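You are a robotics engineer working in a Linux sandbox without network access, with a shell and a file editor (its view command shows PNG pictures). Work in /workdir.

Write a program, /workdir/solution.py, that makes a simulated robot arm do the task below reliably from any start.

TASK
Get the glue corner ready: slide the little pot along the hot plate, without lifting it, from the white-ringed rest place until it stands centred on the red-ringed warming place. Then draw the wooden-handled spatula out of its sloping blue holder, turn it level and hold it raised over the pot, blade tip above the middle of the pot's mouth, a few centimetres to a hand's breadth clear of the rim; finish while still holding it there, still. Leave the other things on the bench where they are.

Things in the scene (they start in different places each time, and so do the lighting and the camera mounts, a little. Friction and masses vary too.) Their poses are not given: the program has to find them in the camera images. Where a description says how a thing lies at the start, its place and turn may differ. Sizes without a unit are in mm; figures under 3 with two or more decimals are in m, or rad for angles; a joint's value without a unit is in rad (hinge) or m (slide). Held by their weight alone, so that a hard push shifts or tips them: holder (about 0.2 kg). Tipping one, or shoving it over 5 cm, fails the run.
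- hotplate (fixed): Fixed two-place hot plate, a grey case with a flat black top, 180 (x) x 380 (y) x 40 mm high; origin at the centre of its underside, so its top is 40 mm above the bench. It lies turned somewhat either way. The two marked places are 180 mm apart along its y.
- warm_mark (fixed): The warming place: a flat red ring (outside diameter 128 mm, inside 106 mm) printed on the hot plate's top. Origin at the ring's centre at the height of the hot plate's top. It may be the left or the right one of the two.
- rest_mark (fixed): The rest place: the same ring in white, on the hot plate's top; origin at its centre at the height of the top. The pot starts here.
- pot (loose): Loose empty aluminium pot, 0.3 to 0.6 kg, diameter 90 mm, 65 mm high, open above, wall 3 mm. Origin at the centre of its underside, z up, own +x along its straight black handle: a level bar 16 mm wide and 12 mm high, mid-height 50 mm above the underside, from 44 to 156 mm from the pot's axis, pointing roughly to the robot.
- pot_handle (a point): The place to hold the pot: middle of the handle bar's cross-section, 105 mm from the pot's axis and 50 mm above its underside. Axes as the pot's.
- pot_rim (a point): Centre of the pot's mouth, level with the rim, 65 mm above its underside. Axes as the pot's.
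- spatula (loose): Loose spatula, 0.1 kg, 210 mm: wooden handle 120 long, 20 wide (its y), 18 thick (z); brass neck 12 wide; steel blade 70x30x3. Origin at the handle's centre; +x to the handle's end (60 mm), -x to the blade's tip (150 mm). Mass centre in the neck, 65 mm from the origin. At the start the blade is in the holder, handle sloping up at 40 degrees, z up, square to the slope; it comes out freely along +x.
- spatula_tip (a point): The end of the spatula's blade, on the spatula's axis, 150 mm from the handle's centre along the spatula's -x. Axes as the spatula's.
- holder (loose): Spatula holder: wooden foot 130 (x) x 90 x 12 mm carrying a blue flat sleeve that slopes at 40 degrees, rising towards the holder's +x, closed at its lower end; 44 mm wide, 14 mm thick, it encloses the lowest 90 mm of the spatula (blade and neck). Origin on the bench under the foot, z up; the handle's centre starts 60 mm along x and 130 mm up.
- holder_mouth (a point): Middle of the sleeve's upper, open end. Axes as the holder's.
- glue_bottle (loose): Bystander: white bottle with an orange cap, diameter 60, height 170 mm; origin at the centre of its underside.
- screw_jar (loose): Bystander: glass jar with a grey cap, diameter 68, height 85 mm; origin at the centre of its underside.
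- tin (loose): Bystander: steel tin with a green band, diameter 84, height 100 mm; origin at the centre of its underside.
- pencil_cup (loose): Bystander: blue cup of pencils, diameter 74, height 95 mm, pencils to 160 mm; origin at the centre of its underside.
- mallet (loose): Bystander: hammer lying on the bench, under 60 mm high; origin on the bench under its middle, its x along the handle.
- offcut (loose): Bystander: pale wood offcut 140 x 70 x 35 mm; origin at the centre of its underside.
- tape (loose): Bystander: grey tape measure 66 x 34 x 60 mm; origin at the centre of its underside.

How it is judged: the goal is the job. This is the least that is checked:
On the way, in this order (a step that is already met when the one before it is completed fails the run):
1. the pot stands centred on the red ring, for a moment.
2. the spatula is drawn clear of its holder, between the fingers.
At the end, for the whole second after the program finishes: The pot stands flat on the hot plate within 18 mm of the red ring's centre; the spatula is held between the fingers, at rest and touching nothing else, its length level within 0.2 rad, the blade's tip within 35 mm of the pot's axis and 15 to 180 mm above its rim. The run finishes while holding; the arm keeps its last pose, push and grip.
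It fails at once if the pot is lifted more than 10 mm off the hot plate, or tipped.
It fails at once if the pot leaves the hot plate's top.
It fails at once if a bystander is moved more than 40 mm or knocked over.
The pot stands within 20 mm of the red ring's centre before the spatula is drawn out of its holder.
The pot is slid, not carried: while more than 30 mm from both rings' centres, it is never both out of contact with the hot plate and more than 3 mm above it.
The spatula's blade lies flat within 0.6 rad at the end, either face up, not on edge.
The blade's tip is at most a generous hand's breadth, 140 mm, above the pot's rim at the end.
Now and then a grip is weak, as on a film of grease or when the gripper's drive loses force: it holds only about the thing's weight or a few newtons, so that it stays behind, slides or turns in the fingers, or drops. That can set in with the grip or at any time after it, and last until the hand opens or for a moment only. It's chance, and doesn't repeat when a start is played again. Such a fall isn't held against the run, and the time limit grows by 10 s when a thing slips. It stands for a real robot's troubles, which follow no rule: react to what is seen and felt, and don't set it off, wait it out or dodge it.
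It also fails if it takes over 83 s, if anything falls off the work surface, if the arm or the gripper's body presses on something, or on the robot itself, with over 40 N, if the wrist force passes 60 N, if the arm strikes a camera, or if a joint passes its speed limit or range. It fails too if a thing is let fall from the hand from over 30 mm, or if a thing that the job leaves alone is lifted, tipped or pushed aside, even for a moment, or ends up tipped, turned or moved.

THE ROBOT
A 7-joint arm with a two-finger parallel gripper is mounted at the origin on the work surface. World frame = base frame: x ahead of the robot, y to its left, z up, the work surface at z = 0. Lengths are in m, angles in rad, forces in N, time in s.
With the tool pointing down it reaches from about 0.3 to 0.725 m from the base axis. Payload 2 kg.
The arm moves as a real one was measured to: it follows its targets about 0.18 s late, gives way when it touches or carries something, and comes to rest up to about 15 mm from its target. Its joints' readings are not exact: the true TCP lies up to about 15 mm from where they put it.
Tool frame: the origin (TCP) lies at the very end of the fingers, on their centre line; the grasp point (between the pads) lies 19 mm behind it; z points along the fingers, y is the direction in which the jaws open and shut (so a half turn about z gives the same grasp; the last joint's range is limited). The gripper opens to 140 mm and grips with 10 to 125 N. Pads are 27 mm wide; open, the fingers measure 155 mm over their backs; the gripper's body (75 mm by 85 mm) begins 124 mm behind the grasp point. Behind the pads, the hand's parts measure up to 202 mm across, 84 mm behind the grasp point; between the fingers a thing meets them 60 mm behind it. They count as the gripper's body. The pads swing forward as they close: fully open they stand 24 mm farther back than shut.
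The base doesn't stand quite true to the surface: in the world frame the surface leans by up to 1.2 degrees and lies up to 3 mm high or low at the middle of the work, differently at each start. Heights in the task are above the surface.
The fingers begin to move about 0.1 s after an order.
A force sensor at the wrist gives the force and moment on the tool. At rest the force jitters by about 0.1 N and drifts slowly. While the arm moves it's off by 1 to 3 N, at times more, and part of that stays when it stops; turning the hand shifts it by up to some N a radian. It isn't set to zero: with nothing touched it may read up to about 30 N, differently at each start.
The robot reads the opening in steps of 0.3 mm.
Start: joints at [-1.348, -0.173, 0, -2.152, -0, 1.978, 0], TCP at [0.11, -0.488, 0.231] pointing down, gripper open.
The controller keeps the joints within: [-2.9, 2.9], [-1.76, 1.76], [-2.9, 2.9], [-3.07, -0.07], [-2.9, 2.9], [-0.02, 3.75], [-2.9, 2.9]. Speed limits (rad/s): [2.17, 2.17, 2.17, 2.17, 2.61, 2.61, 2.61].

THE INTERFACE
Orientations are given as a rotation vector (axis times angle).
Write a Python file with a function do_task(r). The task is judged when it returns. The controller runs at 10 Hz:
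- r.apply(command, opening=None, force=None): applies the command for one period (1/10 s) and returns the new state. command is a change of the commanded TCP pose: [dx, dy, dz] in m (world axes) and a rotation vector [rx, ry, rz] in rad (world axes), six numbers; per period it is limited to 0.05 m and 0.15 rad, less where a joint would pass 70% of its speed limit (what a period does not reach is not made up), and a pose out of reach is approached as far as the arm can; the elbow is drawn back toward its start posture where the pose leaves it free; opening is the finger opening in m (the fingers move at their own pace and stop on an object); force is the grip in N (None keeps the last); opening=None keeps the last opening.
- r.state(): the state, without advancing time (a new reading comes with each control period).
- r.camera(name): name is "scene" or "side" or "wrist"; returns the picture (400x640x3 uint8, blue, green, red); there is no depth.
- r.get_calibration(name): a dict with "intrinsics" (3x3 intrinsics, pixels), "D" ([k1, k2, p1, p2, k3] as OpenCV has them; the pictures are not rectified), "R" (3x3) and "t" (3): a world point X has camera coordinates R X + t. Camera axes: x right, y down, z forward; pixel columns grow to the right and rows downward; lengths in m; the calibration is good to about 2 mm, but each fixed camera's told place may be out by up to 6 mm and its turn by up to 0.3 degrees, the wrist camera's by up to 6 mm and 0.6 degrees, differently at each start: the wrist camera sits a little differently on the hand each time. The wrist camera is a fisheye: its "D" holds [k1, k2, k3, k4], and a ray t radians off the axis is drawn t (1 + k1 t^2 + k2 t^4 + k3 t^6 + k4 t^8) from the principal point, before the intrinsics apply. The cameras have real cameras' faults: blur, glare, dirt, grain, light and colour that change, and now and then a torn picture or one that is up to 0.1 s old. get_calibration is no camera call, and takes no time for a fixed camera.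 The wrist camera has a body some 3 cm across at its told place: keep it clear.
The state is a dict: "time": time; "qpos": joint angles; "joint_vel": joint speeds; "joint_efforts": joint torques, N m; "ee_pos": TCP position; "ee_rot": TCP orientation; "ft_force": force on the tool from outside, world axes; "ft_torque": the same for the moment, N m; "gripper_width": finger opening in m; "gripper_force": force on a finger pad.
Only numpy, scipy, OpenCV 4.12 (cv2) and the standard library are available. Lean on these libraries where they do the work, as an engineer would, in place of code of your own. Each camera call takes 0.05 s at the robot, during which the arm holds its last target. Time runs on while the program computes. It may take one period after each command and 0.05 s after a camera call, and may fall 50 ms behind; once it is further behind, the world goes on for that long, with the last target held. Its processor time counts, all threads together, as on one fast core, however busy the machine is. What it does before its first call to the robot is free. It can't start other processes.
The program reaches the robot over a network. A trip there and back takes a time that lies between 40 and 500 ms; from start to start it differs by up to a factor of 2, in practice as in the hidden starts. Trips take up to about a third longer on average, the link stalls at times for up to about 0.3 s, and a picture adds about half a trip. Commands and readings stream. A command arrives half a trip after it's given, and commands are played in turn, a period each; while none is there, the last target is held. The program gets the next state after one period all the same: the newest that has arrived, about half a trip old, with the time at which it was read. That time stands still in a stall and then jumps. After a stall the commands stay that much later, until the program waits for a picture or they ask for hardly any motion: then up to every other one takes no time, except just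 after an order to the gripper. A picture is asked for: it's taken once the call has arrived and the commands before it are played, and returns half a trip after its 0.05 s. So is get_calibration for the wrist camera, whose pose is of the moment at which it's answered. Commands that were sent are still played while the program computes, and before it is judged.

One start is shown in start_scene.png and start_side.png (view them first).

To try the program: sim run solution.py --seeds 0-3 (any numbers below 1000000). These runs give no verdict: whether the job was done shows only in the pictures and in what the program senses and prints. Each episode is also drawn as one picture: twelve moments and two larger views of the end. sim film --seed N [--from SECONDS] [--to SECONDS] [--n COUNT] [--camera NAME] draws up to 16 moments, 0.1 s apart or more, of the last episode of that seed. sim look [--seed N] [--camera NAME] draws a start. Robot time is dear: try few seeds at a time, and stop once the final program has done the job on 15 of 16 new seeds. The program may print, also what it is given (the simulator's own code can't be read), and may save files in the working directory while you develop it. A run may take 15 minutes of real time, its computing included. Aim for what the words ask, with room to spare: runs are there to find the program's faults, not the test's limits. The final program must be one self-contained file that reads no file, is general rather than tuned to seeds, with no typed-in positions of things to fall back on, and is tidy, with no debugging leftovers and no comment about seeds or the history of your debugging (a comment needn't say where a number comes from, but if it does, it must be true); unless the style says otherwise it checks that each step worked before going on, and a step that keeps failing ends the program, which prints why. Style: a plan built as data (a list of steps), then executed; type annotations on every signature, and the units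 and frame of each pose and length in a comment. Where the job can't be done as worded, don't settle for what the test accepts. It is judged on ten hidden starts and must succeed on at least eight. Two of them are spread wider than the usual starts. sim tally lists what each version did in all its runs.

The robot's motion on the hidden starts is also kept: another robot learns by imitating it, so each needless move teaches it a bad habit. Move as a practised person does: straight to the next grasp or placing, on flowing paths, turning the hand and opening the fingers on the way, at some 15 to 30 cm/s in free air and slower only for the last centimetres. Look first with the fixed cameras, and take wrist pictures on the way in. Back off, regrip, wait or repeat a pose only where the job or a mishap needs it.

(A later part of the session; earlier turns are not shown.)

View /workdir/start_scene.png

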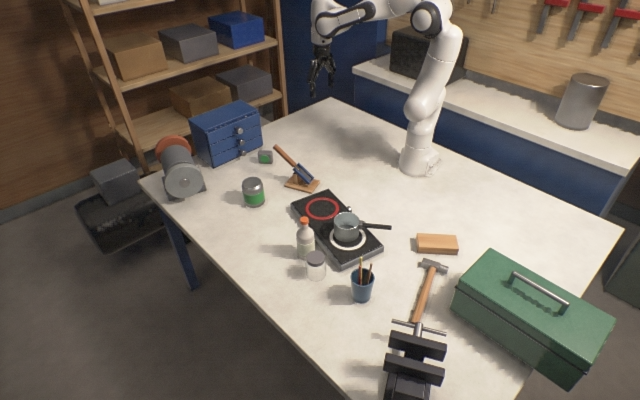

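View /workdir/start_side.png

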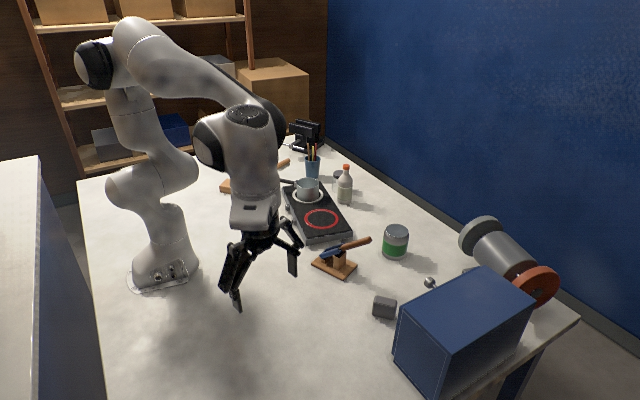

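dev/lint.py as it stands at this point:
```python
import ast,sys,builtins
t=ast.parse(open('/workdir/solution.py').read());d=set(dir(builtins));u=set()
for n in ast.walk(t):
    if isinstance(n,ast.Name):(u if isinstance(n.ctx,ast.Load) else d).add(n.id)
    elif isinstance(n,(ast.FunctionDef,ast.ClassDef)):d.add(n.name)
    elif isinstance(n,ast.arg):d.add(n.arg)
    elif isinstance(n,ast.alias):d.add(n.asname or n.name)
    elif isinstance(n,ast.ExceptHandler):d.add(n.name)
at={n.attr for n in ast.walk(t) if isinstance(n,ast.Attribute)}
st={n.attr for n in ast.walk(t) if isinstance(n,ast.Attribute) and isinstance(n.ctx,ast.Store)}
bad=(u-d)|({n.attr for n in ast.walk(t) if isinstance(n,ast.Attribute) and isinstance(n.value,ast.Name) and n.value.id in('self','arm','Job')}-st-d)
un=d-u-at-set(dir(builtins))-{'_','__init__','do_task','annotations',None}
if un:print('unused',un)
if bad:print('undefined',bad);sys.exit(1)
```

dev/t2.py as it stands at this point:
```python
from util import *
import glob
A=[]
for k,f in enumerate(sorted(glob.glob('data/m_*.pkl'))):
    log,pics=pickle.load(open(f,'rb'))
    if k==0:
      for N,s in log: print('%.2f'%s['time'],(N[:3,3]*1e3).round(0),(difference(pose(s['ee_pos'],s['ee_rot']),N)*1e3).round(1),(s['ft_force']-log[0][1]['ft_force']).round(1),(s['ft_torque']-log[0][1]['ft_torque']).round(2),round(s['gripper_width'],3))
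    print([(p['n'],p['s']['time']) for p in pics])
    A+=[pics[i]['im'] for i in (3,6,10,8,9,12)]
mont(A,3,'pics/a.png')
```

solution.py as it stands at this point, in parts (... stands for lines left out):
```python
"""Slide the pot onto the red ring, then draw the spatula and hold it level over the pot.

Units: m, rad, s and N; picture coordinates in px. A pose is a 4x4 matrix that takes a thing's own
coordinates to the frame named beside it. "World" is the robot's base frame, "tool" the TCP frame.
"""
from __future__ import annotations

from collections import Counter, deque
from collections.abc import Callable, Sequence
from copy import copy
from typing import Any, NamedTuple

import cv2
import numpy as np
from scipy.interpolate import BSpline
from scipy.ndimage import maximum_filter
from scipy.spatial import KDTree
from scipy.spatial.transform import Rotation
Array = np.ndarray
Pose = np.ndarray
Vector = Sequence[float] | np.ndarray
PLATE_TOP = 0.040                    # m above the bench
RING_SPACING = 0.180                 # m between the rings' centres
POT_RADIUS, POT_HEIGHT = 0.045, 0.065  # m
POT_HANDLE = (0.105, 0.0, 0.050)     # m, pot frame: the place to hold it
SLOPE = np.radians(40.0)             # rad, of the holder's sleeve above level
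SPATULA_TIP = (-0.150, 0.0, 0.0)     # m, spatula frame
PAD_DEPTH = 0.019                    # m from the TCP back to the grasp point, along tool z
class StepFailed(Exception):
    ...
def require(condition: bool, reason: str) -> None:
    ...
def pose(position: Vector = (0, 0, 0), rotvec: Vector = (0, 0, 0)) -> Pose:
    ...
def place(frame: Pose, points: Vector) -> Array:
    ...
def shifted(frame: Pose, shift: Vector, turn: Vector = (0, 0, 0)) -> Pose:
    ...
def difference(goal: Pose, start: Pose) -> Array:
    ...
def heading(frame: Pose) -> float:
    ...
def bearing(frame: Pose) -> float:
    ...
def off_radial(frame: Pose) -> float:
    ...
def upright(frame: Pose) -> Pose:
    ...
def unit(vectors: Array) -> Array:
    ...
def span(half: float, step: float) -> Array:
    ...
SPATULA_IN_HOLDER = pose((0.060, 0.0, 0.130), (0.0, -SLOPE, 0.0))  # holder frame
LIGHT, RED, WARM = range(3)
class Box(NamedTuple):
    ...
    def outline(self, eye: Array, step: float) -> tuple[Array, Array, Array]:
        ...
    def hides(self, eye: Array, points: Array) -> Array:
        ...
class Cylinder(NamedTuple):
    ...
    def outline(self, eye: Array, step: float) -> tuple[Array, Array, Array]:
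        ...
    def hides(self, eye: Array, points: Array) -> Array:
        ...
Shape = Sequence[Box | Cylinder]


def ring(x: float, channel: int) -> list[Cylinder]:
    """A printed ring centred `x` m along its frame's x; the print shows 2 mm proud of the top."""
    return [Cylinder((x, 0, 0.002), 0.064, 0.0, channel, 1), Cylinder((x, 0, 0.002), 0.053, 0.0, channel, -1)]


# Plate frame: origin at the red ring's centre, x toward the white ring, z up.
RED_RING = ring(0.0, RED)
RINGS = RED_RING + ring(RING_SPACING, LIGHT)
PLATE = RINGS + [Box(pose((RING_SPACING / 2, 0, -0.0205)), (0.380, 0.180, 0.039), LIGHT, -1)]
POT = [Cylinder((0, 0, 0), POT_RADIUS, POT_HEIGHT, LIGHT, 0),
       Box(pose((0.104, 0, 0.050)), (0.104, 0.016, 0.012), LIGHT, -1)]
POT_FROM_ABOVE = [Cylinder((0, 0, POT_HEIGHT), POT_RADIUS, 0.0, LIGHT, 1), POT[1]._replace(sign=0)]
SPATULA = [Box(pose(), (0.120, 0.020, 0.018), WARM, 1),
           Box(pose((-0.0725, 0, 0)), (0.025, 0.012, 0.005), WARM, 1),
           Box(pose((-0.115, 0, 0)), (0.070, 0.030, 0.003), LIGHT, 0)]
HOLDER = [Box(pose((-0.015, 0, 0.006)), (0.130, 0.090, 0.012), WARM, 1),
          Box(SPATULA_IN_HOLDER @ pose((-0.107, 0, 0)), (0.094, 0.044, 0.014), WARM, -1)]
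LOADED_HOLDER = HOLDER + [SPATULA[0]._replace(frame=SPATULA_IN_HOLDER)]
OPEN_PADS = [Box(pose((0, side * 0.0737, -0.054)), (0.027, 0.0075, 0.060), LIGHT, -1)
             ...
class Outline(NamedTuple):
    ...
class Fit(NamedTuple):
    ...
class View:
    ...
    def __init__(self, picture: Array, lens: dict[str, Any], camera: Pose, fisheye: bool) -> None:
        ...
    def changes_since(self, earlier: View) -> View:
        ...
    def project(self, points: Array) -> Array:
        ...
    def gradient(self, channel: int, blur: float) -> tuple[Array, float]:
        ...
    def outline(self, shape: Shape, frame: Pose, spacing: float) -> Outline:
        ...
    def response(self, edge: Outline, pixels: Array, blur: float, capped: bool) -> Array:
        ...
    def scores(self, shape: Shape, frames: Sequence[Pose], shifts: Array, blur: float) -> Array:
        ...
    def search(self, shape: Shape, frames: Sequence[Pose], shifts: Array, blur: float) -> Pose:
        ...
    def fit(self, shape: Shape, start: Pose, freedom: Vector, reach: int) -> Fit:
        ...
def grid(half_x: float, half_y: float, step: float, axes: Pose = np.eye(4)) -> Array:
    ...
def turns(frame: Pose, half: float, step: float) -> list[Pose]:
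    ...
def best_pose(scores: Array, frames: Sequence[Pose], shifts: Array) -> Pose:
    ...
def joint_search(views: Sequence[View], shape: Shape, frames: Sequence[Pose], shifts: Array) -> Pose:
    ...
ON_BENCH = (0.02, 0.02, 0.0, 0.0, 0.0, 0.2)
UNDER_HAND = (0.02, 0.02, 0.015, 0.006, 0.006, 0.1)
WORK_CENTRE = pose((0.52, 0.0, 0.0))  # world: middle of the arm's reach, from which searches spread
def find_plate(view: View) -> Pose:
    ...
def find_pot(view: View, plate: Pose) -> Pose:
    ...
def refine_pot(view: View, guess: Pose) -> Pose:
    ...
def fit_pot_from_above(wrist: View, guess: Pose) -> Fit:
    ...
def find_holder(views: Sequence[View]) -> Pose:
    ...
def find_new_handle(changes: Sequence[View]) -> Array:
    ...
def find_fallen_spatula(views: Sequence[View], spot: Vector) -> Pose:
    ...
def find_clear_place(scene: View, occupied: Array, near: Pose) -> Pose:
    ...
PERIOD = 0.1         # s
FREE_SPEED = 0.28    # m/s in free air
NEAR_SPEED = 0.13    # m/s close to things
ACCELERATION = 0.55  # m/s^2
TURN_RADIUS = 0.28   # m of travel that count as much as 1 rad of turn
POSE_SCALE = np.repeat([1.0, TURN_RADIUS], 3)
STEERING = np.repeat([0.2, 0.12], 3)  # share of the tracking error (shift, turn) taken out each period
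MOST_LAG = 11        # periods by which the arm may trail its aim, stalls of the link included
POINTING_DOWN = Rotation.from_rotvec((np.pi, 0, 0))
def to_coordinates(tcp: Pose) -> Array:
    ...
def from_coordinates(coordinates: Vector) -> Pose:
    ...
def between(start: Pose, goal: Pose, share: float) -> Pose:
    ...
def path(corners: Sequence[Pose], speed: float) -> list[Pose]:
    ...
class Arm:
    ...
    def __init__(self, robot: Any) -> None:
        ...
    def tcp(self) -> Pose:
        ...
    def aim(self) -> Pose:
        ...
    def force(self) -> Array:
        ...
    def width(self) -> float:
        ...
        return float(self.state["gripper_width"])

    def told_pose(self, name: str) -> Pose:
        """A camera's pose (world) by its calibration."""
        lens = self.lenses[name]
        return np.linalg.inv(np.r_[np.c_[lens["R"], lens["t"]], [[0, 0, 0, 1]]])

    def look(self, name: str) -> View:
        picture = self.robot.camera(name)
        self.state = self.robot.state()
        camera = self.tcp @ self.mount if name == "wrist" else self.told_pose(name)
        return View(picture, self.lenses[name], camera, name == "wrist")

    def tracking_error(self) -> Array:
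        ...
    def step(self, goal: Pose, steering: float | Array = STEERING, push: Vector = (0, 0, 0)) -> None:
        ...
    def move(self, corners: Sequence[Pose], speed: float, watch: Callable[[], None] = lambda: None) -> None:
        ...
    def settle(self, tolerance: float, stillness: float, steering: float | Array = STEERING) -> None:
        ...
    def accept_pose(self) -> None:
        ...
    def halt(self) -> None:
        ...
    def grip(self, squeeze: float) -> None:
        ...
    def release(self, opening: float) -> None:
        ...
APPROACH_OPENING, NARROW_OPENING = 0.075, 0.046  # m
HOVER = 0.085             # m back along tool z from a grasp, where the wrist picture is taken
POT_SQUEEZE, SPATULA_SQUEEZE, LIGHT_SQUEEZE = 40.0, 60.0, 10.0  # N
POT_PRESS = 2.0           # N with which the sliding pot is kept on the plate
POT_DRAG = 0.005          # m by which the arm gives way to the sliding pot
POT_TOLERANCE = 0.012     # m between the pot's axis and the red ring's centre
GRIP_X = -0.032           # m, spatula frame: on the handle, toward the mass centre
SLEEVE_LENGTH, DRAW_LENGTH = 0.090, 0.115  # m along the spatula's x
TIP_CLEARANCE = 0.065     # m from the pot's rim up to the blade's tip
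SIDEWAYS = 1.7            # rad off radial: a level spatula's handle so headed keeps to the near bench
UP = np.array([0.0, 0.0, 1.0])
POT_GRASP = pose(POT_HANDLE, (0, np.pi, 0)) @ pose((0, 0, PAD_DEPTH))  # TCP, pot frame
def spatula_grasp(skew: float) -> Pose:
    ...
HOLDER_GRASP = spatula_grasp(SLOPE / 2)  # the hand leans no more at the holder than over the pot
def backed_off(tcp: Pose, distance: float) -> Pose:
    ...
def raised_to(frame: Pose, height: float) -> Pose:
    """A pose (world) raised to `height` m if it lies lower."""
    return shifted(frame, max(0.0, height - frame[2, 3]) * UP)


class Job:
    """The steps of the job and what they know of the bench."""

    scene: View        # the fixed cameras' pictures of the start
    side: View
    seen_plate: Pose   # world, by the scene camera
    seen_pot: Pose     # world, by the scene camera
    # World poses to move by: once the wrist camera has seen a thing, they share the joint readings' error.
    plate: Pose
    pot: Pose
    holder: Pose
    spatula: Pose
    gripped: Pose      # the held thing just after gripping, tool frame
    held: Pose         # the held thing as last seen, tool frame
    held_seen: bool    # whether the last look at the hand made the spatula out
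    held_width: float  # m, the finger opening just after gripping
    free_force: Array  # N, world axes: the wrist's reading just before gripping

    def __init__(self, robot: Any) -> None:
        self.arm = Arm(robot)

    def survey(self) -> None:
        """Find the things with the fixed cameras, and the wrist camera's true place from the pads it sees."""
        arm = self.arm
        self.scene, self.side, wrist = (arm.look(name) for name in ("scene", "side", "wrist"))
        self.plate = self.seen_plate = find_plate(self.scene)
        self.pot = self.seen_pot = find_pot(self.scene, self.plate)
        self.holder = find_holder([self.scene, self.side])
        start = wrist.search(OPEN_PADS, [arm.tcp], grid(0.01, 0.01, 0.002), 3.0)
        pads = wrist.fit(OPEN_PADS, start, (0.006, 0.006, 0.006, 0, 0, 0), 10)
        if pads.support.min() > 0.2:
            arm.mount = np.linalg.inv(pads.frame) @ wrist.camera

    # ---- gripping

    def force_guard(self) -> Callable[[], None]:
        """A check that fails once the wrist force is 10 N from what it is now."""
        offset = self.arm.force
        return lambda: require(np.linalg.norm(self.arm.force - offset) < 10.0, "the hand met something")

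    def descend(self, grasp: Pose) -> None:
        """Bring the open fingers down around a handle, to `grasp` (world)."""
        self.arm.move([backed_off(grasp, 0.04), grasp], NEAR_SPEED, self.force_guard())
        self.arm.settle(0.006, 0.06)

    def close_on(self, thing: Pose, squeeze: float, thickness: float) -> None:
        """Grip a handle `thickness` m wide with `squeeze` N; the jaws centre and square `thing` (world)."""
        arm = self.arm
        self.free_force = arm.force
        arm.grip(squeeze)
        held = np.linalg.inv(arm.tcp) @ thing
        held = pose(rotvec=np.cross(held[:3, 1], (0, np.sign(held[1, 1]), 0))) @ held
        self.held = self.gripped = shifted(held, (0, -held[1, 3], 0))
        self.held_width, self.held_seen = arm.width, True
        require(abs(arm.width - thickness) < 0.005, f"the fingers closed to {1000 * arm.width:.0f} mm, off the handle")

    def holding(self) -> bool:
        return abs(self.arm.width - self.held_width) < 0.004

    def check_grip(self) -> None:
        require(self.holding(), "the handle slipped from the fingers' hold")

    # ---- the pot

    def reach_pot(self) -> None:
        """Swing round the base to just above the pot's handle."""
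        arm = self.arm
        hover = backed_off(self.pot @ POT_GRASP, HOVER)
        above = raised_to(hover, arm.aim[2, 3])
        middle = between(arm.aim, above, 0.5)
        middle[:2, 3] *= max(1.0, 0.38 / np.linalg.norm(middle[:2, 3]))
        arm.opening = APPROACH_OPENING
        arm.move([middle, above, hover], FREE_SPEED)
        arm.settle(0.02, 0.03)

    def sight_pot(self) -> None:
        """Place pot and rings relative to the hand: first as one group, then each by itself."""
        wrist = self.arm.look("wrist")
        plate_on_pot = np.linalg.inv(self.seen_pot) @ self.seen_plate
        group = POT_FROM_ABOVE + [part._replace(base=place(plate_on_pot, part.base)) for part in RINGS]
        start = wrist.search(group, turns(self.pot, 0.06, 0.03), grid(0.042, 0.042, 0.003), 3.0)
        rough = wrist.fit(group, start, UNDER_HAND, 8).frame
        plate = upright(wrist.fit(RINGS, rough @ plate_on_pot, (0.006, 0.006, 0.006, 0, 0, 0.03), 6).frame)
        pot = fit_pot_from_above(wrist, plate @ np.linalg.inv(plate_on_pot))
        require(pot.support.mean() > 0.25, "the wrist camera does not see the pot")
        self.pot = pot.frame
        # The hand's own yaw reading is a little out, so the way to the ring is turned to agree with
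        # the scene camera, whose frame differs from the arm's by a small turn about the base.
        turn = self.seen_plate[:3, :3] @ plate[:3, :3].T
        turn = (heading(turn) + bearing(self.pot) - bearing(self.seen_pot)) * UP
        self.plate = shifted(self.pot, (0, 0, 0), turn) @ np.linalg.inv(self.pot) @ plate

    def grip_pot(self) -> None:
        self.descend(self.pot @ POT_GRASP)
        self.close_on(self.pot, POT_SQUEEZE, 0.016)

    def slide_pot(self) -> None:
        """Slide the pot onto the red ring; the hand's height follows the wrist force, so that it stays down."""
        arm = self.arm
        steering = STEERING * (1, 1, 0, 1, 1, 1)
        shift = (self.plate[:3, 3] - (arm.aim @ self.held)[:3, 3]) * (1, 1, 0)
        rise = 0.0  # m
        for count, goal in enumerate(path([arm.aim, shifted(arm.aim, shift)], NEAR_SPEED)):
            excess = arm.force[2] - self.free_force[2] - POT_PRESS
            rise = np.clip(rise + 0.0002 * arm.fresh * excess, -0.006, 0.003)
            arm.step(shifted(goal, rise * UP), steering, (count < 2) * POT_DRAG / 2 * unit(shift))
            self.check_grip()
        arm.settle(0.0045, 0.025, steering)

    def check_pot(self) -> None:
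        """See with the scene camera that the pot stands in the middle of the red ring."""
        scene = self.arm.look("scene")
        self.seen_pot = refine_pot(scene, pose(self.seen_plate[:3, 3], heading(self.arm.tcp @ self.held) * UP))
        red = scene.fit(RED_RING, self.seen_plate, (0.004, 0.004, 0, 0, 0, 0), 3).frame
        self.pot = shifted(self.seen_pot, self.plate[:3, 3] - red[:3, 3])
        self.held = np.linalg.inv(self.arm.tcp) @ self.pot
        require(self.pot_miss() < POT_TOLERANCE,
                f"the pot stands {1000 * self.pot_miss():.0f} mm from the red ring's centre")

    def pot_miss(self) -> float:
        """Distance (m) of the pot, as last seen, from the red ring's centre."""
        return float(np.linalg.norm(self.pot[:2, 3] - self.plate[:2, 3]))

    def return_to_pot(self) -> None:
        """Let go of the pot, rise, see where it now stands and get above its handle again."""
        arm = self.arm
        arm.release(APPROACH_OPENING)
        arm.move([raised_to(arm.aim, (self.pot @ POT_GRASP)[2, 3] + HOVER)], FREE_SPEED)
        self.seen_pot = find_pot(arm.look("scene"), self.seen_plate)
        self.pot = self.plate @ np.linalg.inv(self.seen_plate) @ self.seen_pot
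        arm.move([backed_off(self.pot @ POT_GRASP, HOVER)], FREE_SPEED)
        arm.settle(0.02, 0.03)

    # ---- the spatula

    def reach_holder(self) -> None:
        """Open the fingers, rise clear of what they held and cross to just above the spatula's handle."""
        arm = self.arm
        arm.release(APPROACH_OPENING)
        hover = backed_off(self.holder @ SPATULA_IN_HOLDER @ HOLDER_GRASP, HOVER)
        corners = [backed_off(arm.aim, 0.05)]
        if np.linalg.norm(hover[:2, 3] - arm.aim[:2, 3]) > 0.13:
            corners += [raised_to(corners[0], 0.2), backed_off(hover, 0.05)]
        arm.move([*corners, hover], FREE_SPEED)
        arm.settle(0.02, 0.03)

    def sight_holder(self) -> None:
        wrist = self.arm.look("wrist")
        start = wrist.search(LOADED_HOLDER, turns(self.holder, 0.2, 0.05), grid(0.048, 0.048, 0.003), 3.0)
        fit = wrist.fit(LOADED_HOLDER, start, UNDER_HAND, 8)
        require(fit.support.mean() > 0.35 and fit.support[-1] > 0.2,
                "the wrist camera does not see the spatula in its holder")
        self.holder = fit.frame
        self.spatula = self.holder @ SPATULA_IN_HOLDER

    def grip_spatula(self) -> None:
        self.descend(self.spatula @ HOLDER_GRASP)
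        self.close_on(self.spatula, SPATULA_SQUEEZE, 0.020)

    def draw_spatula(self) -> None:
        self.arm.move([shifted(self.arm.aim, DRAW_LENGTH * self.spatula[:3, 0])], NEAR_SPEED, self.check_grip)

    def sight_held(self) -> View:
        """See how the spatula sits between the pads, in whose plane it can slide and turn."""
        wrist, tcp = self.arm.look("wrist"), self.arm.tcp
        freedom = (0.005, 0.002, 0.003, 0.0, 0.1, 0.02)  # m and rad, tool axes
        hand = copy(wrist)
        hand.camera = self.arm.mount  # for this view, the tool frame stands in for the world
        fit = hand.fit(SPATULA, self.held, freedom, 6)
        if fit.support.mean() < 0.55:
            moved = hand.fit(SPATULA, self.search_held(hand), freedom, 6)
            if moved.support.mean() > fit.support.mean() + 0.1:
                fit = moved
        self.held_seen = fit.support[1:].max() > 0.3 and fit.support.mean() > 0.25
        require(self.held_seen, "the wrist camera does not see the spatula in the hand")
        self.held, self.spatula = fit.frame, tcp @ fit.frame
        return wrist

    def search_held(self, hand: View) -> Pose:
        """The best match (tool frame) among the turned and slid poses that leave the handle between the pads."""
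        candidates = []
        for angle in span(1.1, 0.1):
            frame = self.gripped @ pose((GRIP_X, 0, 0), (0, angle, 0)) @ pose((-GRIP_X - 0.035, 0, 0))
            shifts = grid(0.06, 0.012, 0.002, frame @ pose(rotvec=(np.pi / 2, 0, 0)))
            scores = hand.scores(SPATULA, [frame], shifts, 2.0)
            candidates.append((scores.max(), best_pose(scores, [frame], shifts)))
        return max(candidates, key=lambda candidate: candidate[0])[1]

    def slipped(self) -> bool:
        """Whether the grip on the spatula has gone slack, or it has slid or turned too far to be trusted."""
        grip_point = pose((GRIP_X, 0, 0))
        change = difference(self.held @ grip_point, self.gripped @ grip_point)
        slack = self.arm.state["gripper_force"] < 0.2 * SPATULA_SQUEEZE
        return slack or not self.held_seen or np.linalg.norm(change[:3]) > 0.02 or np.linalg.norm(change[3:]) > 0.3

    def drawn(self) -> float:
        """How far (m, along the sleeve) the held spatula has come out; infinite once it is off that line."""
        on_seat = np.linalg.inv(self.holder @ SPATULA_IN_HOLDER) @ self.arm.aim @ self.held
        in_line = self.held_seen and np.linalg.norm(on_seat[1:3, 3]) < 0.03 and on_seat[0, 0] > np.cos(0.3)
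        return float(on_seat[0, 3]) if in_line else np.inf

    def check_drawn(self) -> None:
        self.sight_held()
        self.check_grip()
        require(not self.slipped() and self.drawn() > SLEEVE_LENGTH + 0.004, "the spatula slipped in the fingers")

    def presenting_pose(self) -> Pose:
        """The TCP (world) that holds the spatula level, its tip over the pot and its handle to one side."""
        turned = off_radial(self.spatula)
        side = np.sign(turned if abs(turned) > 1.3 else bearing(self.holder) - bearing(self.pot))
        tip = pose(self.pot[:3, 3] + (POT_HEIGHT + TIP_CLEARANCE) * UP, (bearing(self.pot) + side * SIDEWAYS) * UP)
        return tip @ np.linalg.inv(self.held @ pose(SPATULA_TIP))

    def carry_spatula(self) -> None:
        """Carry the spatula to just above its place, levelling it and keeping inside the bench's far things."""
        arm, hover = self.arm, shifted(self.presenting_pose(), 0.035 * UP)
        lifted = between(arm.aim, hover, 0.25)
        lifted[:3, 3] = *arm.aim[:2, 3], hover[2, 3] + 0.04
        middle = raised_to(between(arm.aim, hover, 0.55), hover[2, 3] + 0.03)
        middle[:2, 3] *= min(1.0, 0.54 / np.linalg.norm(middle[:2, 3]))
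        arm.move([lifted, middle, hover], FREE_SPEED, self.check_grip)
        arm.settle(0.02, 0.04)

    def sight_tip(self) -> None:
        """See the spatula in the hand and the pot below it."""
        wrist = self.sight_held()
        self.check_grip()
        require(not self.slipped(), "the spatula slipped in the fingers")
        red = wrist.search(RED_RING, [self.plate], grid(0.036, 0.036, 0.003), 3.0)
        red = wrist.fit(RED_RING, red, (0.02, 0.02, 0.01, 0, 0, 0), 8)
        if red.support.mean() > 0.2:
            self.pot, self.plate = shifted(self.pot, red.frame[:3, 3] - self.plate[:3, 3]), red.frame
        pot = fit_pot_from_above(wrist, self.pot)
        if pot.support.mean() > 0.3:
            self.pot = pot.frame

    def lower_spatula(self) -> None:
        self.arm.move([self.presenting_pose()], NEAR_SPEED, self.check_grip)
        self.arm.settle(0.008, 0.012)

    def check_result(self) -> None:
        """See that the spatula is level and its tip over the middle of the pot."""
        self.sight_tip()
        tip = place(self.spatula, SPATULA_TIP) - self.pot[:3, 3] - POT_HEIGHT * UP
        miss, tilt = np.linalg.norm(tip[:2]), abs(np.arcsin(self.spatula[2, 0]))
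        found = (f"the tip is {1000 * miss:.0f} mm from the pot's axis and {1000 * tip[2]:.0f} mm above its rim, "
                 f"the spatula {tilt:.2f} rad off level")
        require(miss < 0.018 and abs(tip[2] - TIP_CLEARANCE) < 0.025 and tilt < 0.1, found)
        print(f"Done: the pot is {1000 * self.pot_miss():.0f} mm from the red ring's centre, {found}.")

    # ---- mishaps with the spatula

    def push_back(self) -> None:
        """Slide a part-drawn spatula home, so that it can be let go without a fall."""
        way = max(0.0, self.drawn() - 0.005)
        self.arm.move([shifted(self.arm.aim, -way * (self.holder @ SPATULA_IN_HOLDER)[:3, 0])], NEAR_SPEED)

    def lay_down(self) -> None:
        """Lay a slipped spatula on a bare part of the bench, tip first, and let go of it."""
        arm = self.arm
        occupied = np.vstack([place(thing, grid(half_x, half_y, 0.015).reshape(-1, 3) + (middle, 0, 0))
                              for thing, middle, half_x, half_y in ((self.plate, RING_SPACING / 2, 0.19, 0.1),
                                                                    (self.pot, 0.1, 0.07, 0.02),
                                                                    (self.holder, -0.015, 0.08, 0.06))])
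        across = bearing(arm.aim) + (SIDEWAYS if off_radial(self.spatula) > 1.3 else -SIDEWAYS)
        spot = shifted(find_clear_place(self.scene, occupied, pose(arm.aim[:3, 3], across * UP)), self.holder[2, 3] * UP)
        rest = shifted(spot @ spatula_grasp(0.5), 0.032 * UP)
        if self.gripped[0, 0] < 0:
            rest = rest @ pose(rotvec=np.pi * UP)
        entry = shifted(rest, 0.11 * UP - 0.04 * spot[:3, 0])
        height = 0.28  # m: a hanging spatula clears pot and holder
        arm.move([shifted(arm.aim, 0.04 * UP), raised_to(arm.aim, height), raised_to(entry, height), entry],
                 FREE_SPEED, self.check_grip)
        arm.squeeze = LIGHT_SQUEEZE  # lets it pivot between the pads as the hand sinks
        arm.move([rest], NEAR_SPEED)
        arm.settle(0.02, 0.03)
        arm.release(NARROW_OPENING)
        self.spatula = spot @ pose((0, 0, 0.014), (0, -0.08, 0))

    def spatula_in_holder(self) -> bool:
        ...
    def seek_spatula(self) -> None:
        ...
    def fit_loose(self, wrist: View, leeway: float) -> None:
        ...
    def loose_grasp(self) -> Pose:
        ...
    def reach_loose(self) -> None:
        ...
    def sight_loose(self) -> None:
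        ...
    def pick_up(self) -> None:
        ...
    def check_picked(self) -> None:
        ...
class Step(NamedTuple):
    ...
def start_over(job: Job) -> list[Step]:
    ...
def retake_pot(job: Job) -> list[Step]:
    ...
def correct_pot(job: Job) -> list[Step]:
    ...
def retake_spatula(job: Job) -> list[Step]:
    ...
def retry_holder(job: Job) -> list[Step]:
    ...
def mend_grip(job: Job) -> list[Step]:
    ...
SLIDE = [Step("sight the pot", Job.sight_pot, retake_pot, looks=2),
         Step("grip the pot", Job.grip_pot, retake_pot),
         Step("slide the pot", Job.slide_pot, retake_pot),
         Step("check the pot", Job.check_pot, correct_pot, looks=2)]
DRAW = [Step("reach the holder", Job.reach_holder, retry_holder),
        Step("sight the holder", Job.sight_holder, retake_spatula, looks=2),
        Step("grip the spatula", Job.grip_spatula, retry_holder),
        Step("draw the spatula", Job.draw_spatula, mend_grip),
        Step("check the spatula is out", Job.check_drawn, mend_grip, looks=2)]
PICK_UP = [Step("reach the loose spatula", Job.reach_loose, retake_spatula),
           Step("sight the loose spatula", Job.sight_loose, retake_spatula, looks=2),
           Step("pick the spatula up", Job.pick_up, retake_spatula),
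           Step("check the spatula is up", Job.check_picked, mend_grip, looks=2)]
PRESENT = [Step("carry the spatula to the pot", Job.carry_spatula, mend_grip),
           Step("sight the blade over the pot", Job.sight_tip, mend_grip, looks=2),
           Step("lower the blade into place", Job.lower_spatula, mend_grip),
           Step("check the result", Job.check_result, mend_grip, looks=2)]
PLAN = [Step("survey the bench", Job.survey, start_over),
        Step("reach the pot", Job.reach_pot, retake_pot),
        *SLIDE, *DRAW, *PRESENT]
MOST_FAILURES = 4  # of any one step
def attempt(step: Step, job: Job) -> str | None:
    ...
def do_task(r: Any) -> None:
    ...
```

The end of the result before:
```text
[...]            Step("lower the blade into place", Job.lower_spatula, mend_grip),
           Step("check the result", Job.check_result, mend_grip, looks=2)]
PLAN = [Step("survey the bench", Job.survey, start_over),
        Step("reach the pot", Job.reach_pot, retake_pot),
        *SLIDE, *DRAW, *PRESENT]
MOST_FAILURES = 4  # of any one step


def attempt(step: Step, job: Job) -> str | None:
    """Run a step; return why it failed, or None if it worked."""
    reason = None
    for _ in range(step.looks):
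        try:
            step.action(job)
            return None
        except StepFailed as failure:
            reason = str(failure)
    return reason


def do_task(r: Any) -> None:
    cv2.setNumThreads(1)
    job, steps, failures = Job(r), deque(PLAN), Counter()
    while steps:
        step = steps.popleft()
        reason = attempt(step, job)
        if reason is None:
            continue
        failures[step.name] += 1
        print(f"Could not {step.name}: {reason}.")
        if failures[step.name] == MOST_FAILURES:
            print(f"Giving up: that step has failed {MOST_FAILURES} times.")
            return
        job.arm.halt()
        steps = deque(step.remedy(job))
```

```bash
cd /workdir; python3 - <<'E'
def rep(a,b):
    global s
    assert a in s,a
    s=s.replace(a,b)
def cut(a,b,new):
    global s
    i=s.index(a);j=s.index(b,i);s=s[:i]+new+s[j:]
p='dev/p3_job.py';s=open(p).read()
cut("        turn = self.seen_plate","\n    def grip_pot",'''        base_turn = bearing(self.pot) - bearing(self.seen_pot)
        turn = base_turn + heading(self.seen_plate) - heading(plate)
        self.plate = shifted(self.pot, (0, 0, 0), turn * UP) @ np.linalg.inv(self.pot) @ plate
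        self.holder = pose(rotvec=base_turn * UP) @ self.seen_holder
''')
rep("self.holder = find_holder(","self.holder = self.seen_holder = find_holder(")
rep("    seen_pot: Pose     # world, by the scene camera\n","    seen_pot: Pose     # world, by the scene camera\n    seen_holder: Pose  # world, by the fixed cameras\n")
cut('''        found = (f"the tip''',"\n    # ---- mishaps",'''        found = (f"the pot is {1000 * self.pot_miss():.0f} mm from the red ring's centre, "
                 f"the tip {1000 * miss:.0f} mm from the pot's axis and {1000 * tip[2]:.0f} mm above its rim, "
                 f"the spatula {tilt:.2f} rad off level")
        require(max(miss, self.pot_miss()) < 0.018 and abs(tip[2] - TIP_CLEARANCE) < 0.025 and tilt < 0.1, found)
        print(f"Done: {found}.")
''')
rep("See that the spatula is level and its tip over the middle of the pot.","See that the pot is still centred, the spatula level and its tip over the middle of the pot.")
rep('''        spot = shifted(find_clear_place(self.scene, occupied, pose(arm.aim[:3, 3], across * UP)), self.holder[2, 3] * UP)
''','''        spot = find_clear_place(self.scene, occupied, pose(arm.aim[:3, 3], across * UP))
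        spot[2, 3] = self.holder[2, 3]  # m, world: the bench's height as the wrist camera saw it
''')
rep("    def look(self","    def look(self") if False else None
open(p,'w').write(s)
p='dev/p1_vision.py';s=open(p).read()
rep('''"tool" the TCP frame.\n''','''"tool" the TCP frame.\nPoses and points with no frame named are in the world frame, and bare lengths are in m.\n''')
rep("# Plate frame: origin","# Places and sizes are in m, in each thing's own frame.\n# Plate frame: origin")
open(p,'w').write(s)
E
cat dev/p1_vision.py dev/p2_arm.py dev/p3_job.py > solution.py; python3 dev/lint.py; awk 'length>120' solution.py; sim run solution.py --seeds 100-107 | grep -v printed | sed "s/(forces smoothed.*limit)//"
```

```text
seed 100: ran (19.94 s, 0.78 s of it while the program computed)
  peaks : {'wrist_N': 4.2, 'joint_speed': 0.33}
    Done: the pot is 3 mm from the red ring's centre, the tip 3 mm from the pot's axis and 68 mm above its rim, the spatula 0.01 rad off level.
seed 101: ran (23.77 s, 0.78 s of it while the program computed)
  peaks : {'wrist_N': 4.08, 'joint_speed': 0.35}
    Done: the pot is 5 mm from the red ring's centre, the tip 8 mm from the pot's axis and 72 mm above its rim, the spatula 0.03 rad off level.
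seed 102: ran (24.37 s, 0.81 s of it while the program computed)
  peaks : {'wrist_N': 5.15, 'joint_speed': 0.41}
    Done: the pot is 4 mm from the red ring's centre, the tip 7 mm from the pot's axis and 68 mm above its rim, the spatula 0.00 rad off level.
seed 103: ran (22.67 s, 1.12 s of it while the program computed)
  peaks : {'wrist_N': 3.39, 'joint_speed': 0.34}
    Done: the pot is 10 mm from the red ring's centre, the tip 2 mm from the pot's axis and 62 mm above its rim, the spatula 0.03 rad off level.
seed 104: ran (22.37 s, 0.82 s of it while the program computed)
  peaks : {'wrist_N': 3.64, 'joint_speed': 0.41}
    Done: the pot is 3 mm from the red ring's centre, the tip 7 mm from the pot's axis and 65 mm above its rim, the spatula 0.00 rad off level.
seed 105: ran (22.95 s, 0.83 s of it while the program computed)
  peaks : {'wrist_N': 4.13, 'joint_speed': 0.34}
    Done: the pot is 9 mm from the red ring's centre, the tip 2 mm from the pot's axis and 68 mm above its rim, the spatula 0.01 rad off level.
seed 106: ran (22.51 s, 0.78 s of it while the program computed)
  peaks : {'wrist_N': 3.14, 'joint_speed': 0.36}
    Done: the pot is 4 mm from the red ring's centre, the tip 6 mm from the pot's axis and 63 mm above its rim, the spatula 0.04 rad off level.
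seed 107: ran (20.87 s, 0.97 s of it while the program computed)
  peaks : {'wrist_N': 3.08, 'joint_speed': 0.37}
    Done: the pot is 2 mm from the red ring's centre, the tip 7 mm from the pot's axis and 65 mm above its rim, the spatula 0.02 rad off level.
seed 100 drawn, picture: /workdir/pics/film_67_100.png
seed 101 drawn, picture: /workdir/pics/film_67_101.png
seed 102 drawn, picture: /workdir/pics/film_67_102.png
seed 103 drawn, picture: /workdir/pics/film_67_103.png
seed 104 drawn, picture: /workdir/pics/film_67_104.png
seed 105 drawn, picture: /workdir/pics/film_67_105.png
seed 106 drawn, picture: /workdir/pics/film_67_106.png
seed 107 drawn, picture: /workdir/pics/film_67_107.png
8 run
```

View /workdir/pics/film_67_103.png

```bash
cd /workdir; sim run solution.py --seeds 108-115 | grep -v printed | sed "s/(forces smoothed.*limit)//"
```

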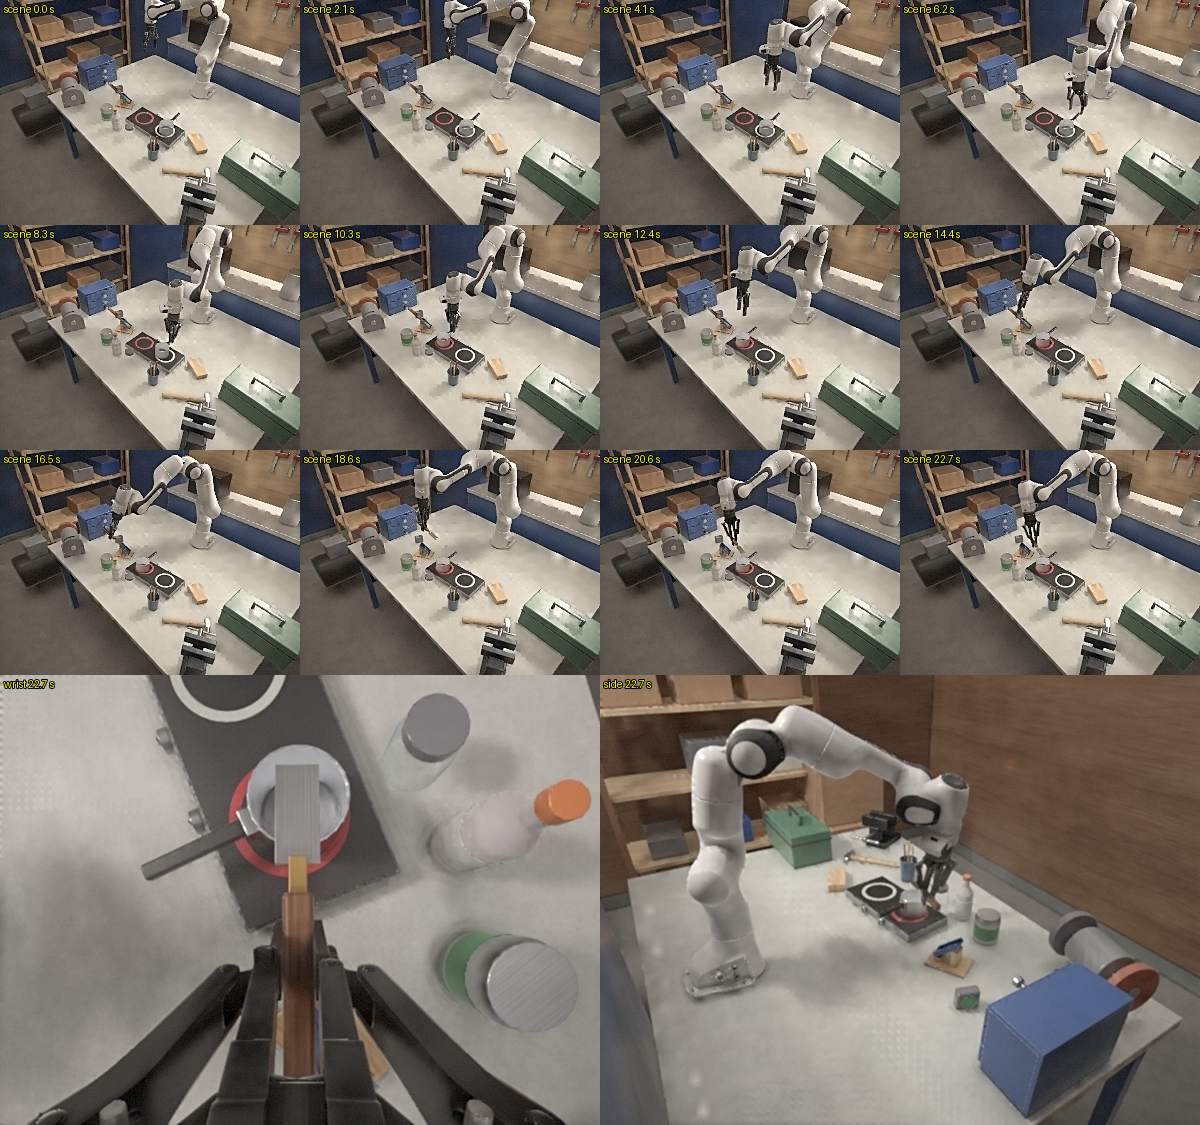

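```text
seed 108: ran (22.23 s, 1.15 s of it while the program computed)
  peaks : {'wrist_N': 3.18, 'joint_speed': 0.34}
    Done: the pot is 5 mm from the red ring's centre, the tip 7 mm from the pot's axis and 71 mm above its rim, the spatula 0.01 rad off level.
seed 109: ran (21.84 s, 0.88 s of it while the program computed)
  peaks : {'wrist_N': 3.91, 'joint_speed': 0.44}
    Done: the pot is 2 mm from the red ring's centre, the tip 4 mm from the pot's axis and 65 mm above its rim, the spatula 0.02 rad off level.
seed 110: ran (19.62 s, 0.78 s of it while the program computed)
  peaks : {'wrist_N': 4.08, 'joint_speed': 0.41}
    Done: the pot is 3 mm from the red ring's centre, the tip 7 mm from the pot's axis and 67 mm above its rim, the spatula 0.00 rad off level.
seed 111: ran (21.27 s, 0.88 s of it while the program computed)
  peaks : {'wrist_N': 3.6, 'joint_speed': 0.56}
    Done: the pot is 2 mm from the red ring's centre, the tip 1 mm from the pot's axis and 65 mm above its rim, the spatula 0.00 rad off level.
seed 112: ran (21.15 s, 0.91 s of it while the program computed)
  peaks : {'wrist_N': 3.63, 'joint_speed': 0.33}
    Done: the pot is 4 mm from the red ring's centre, the tip 4 mm from the pot's axis and 70 mm above its rim, the spatula 0.00 rad off level.
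seed 113: ran (23.11 s, 0.82 s of it while the program computed)
  peaks : {'wrist_N': 2.81, 'joint_speed': 0.35}
    Done: the pot is 5 mm from the red ring's centre, the tip 9 mm from the pot's axis and 66 mm above its rim, the spatula 0.01 rad off level.
seed 114: ran (21.35 s, 0.82 s of it while the program computed)
  peaks : {'wrist_N': 3.34, 'joint_speed': 0.41}
    Done: the pot is 2 mm from the red ring's centre, the tip 3 mm from the pot's axis and 71 mm above its rim, the spatula 0.00 rad off level.
seed 115: ran (26.92 s, 0.78 s of it while the program computed)
  peaks : {'wrist_N': 3.63, 'joint_speed': 0.28}
    Could not check the pot: the pot stands 13 mm from the red ring's centre.
    Done: the pot is 3 mm from the red ring's centre, the tip 6 mm from the pot's axis and 58 mm above its rim, the spatula 0.03 rad off level.
seed 108 drawn, picture: /workdir/pics/film_75_108.png
seed 109 drawn, picture: /workdir/pics/film_75_109.png
seed 110 drawn, picture: /workdir/pics/film_75_110.png
seed 111 drawn, picture: /workdir/pics/film_75_111.png
seed 112 drawn, picture: /workdir/pics/film_75_112.png
seed 113 drawn, picture: /workdir/pics/film_75_113.png
seed 114 drawn, picture: /workdir/pics/film_75_114.png
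seed 115 drawn, picture: /workdir/pics/film_75_115.png
8 run
```

```bash
cd /workdir; python3 - <<'E'
import cv2,glob,numpy as np
A=[]
for s in range(100,116):
    im=cv2.imread(glob.glob(f'pics/film_*_{s}.png')[0])
    w=cv2.resize(im[675:1125,75:525],(300,300))
    a,b=[cv2.cvtColor(x,cv2.COLOR_BGR2GRAY)[65:195,80:240] for x in (im[:225,:300],im[450:675,900:])]
    d=cv2.resize(cv2.merge([b,b,a]),(370,300),interpolation=cv2.INTER_CUBIC)
    t=np.hstack([w,d]);cv2.putText(t,str(s),(5,290),0,.7,(0,255,255),2);A.append(t)
A+=[0*A[0]]*2
cv2.imwrite('pics/a.png',np.vstack([np.hstack(A[i:i+3]) for i in range(0,18,3)]))
E
sim tally | tail -8; grep -nE "open\(|pickle|seed|debug" solution.py; wc -l solution.py
```

View /workdir/pics/a.png

```text
version 14, dev/logged.py: 1 runs, on seeds 12; peak wrist force 4 N, highest fall 153 mm, largest shift of a thing to be left alone 0 mm
version 15, dev/logged.py: 3 runs, on seeds 15-17; peak wrist force 4 N, highest fall 0 mm, largest shift of a thing to be left alone 0 mm
version 16, dev/logged.py: 1 runs, on seeds 22; peak wrist force 6 N, highest fall 118 mm, largest shift of a thing to be left alone 0 mm
version 17, dev/logged.py: 1 runs, on seeds 23; peak wrist force 6 N, highest fall 0 mm, largest shift of a thing to be left alone 0 mm
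version 18, dev/logged.py: 1 runs, on seeds 24; peak wrist force 6 N, highest fall 143 mm, largest shift of a thing to be left alone 0 mm
version 19, dev/logged.py: 1 runs, on seeds 25; peak wrist force 11 N, highest fall 0 mm, largest shift of a thing to be left alone 0 mm
version 20, dev/logged.py: 1 runs, on seeds 13; peak wrist force 14 N, highest fall 21 mm, largest shift of a thing to be left alone 0 mm
version 21, solution.py as it stands: 16 runs, on seeds 100-115; peak wrist force 5 N, highest fall 0 mm, largest shift of a thing to be left alone 0 mm
1083 solution.py
```

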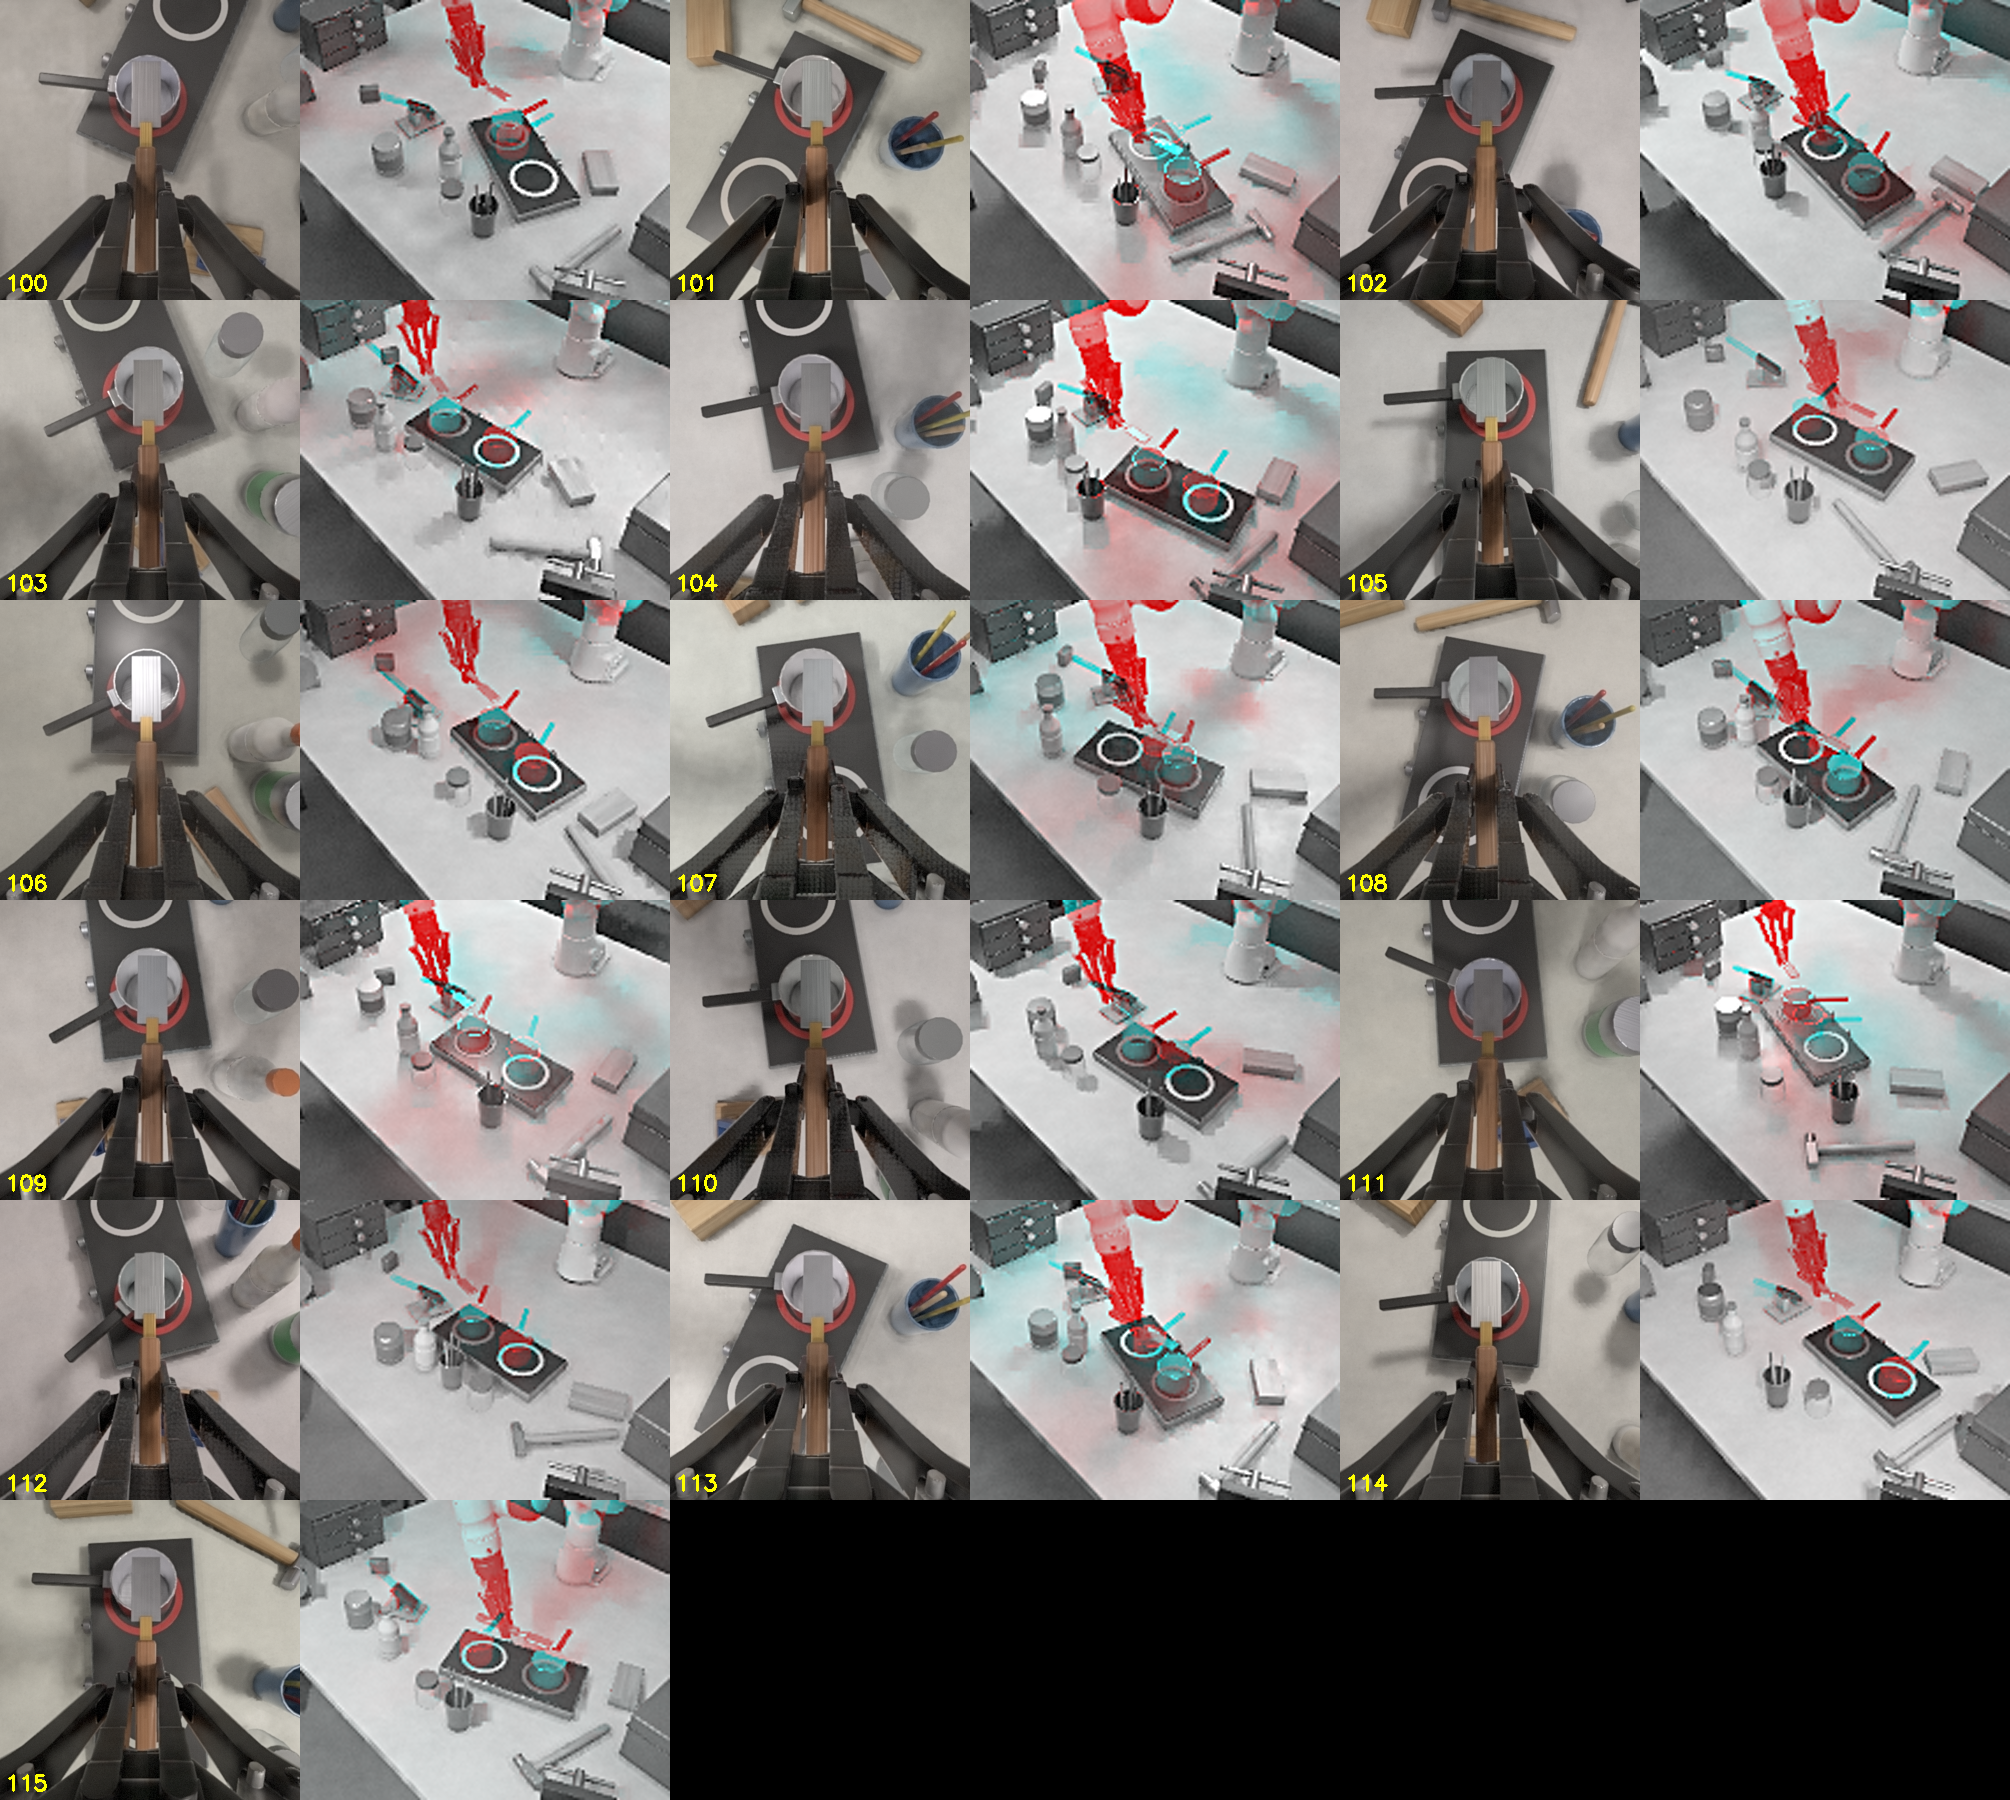

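```bash
cd /workdir; sim tally | cut -c1-175
```

```text
versions 1-9: 39 runs
version 10, dev/logged.py: 1 runs, on seeds 13; peak wrist force 3 N, highest fall 0 mm, largest shift of a thing to be left alone 0 mm
version 11, dev/logged.py: 1 runs, on seeds 13; peak wrist force 4 N, highest fall 114 mm, largest shift of a thing to be left alone 0 mm
version 12, dev/logged.py: 8 runs, on seeds 14-21; peak wrist force 4 N, highest fall 0 mm, largest shift of a thing to be left alone 0 mm
version 13, dev/logged.py: 1 runs, on seeds 13; peak wrist force 16 N, highest fall 0 mm, largest shift of a thing to be left alone 0 mm
version 14, dev/logged.py: 1 runs, on seeds 12; peak wrist force 4 N, highest fall 153 mm, largest shift of a thing to be left alone 0 mm
version 15, dev/logged.py: 3 runs, on seeds 15-17; peak wrist force 4 N, highest fall 0 mm, largest shift of a thing to be left alone 0 mm
version 16, dev/logged.py: 1 runs, on seeds 22; peak wrist force 6 N, highest fall 118 mm, largest shift of a thing to be left alone 0 mm
version 17, dev/logged.py: 1 runs, on seeds 23; peak wrist force 6 N, highest fall 0 mm, largest shift of a thing to be left alone 0 mm
version 18, dev/logged.py: 1 runs, on seeds 24; peak wrist force 6 N, highest fall 143 mm, largest shift of a thing to be left alone 0 mm
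version 19, dev/logged.py: 1 runs, on seeds 25; peak wrist force 11 N, highest fall 0 mm, largest shift of a thing to be left alone 0 mm
version 20, dev/logged.py: 1 runs, on seeds 13; peak wrist force 14 N, highest fall 21 mm, largest shift of a thing to be left alone 0 mm
version 21, solution.py as it stands: 16 runs, on seeds 100-115; peak wrist force 5 N, highest fall 0 mm, largest shift of a thing to be left alone 0 mm
```

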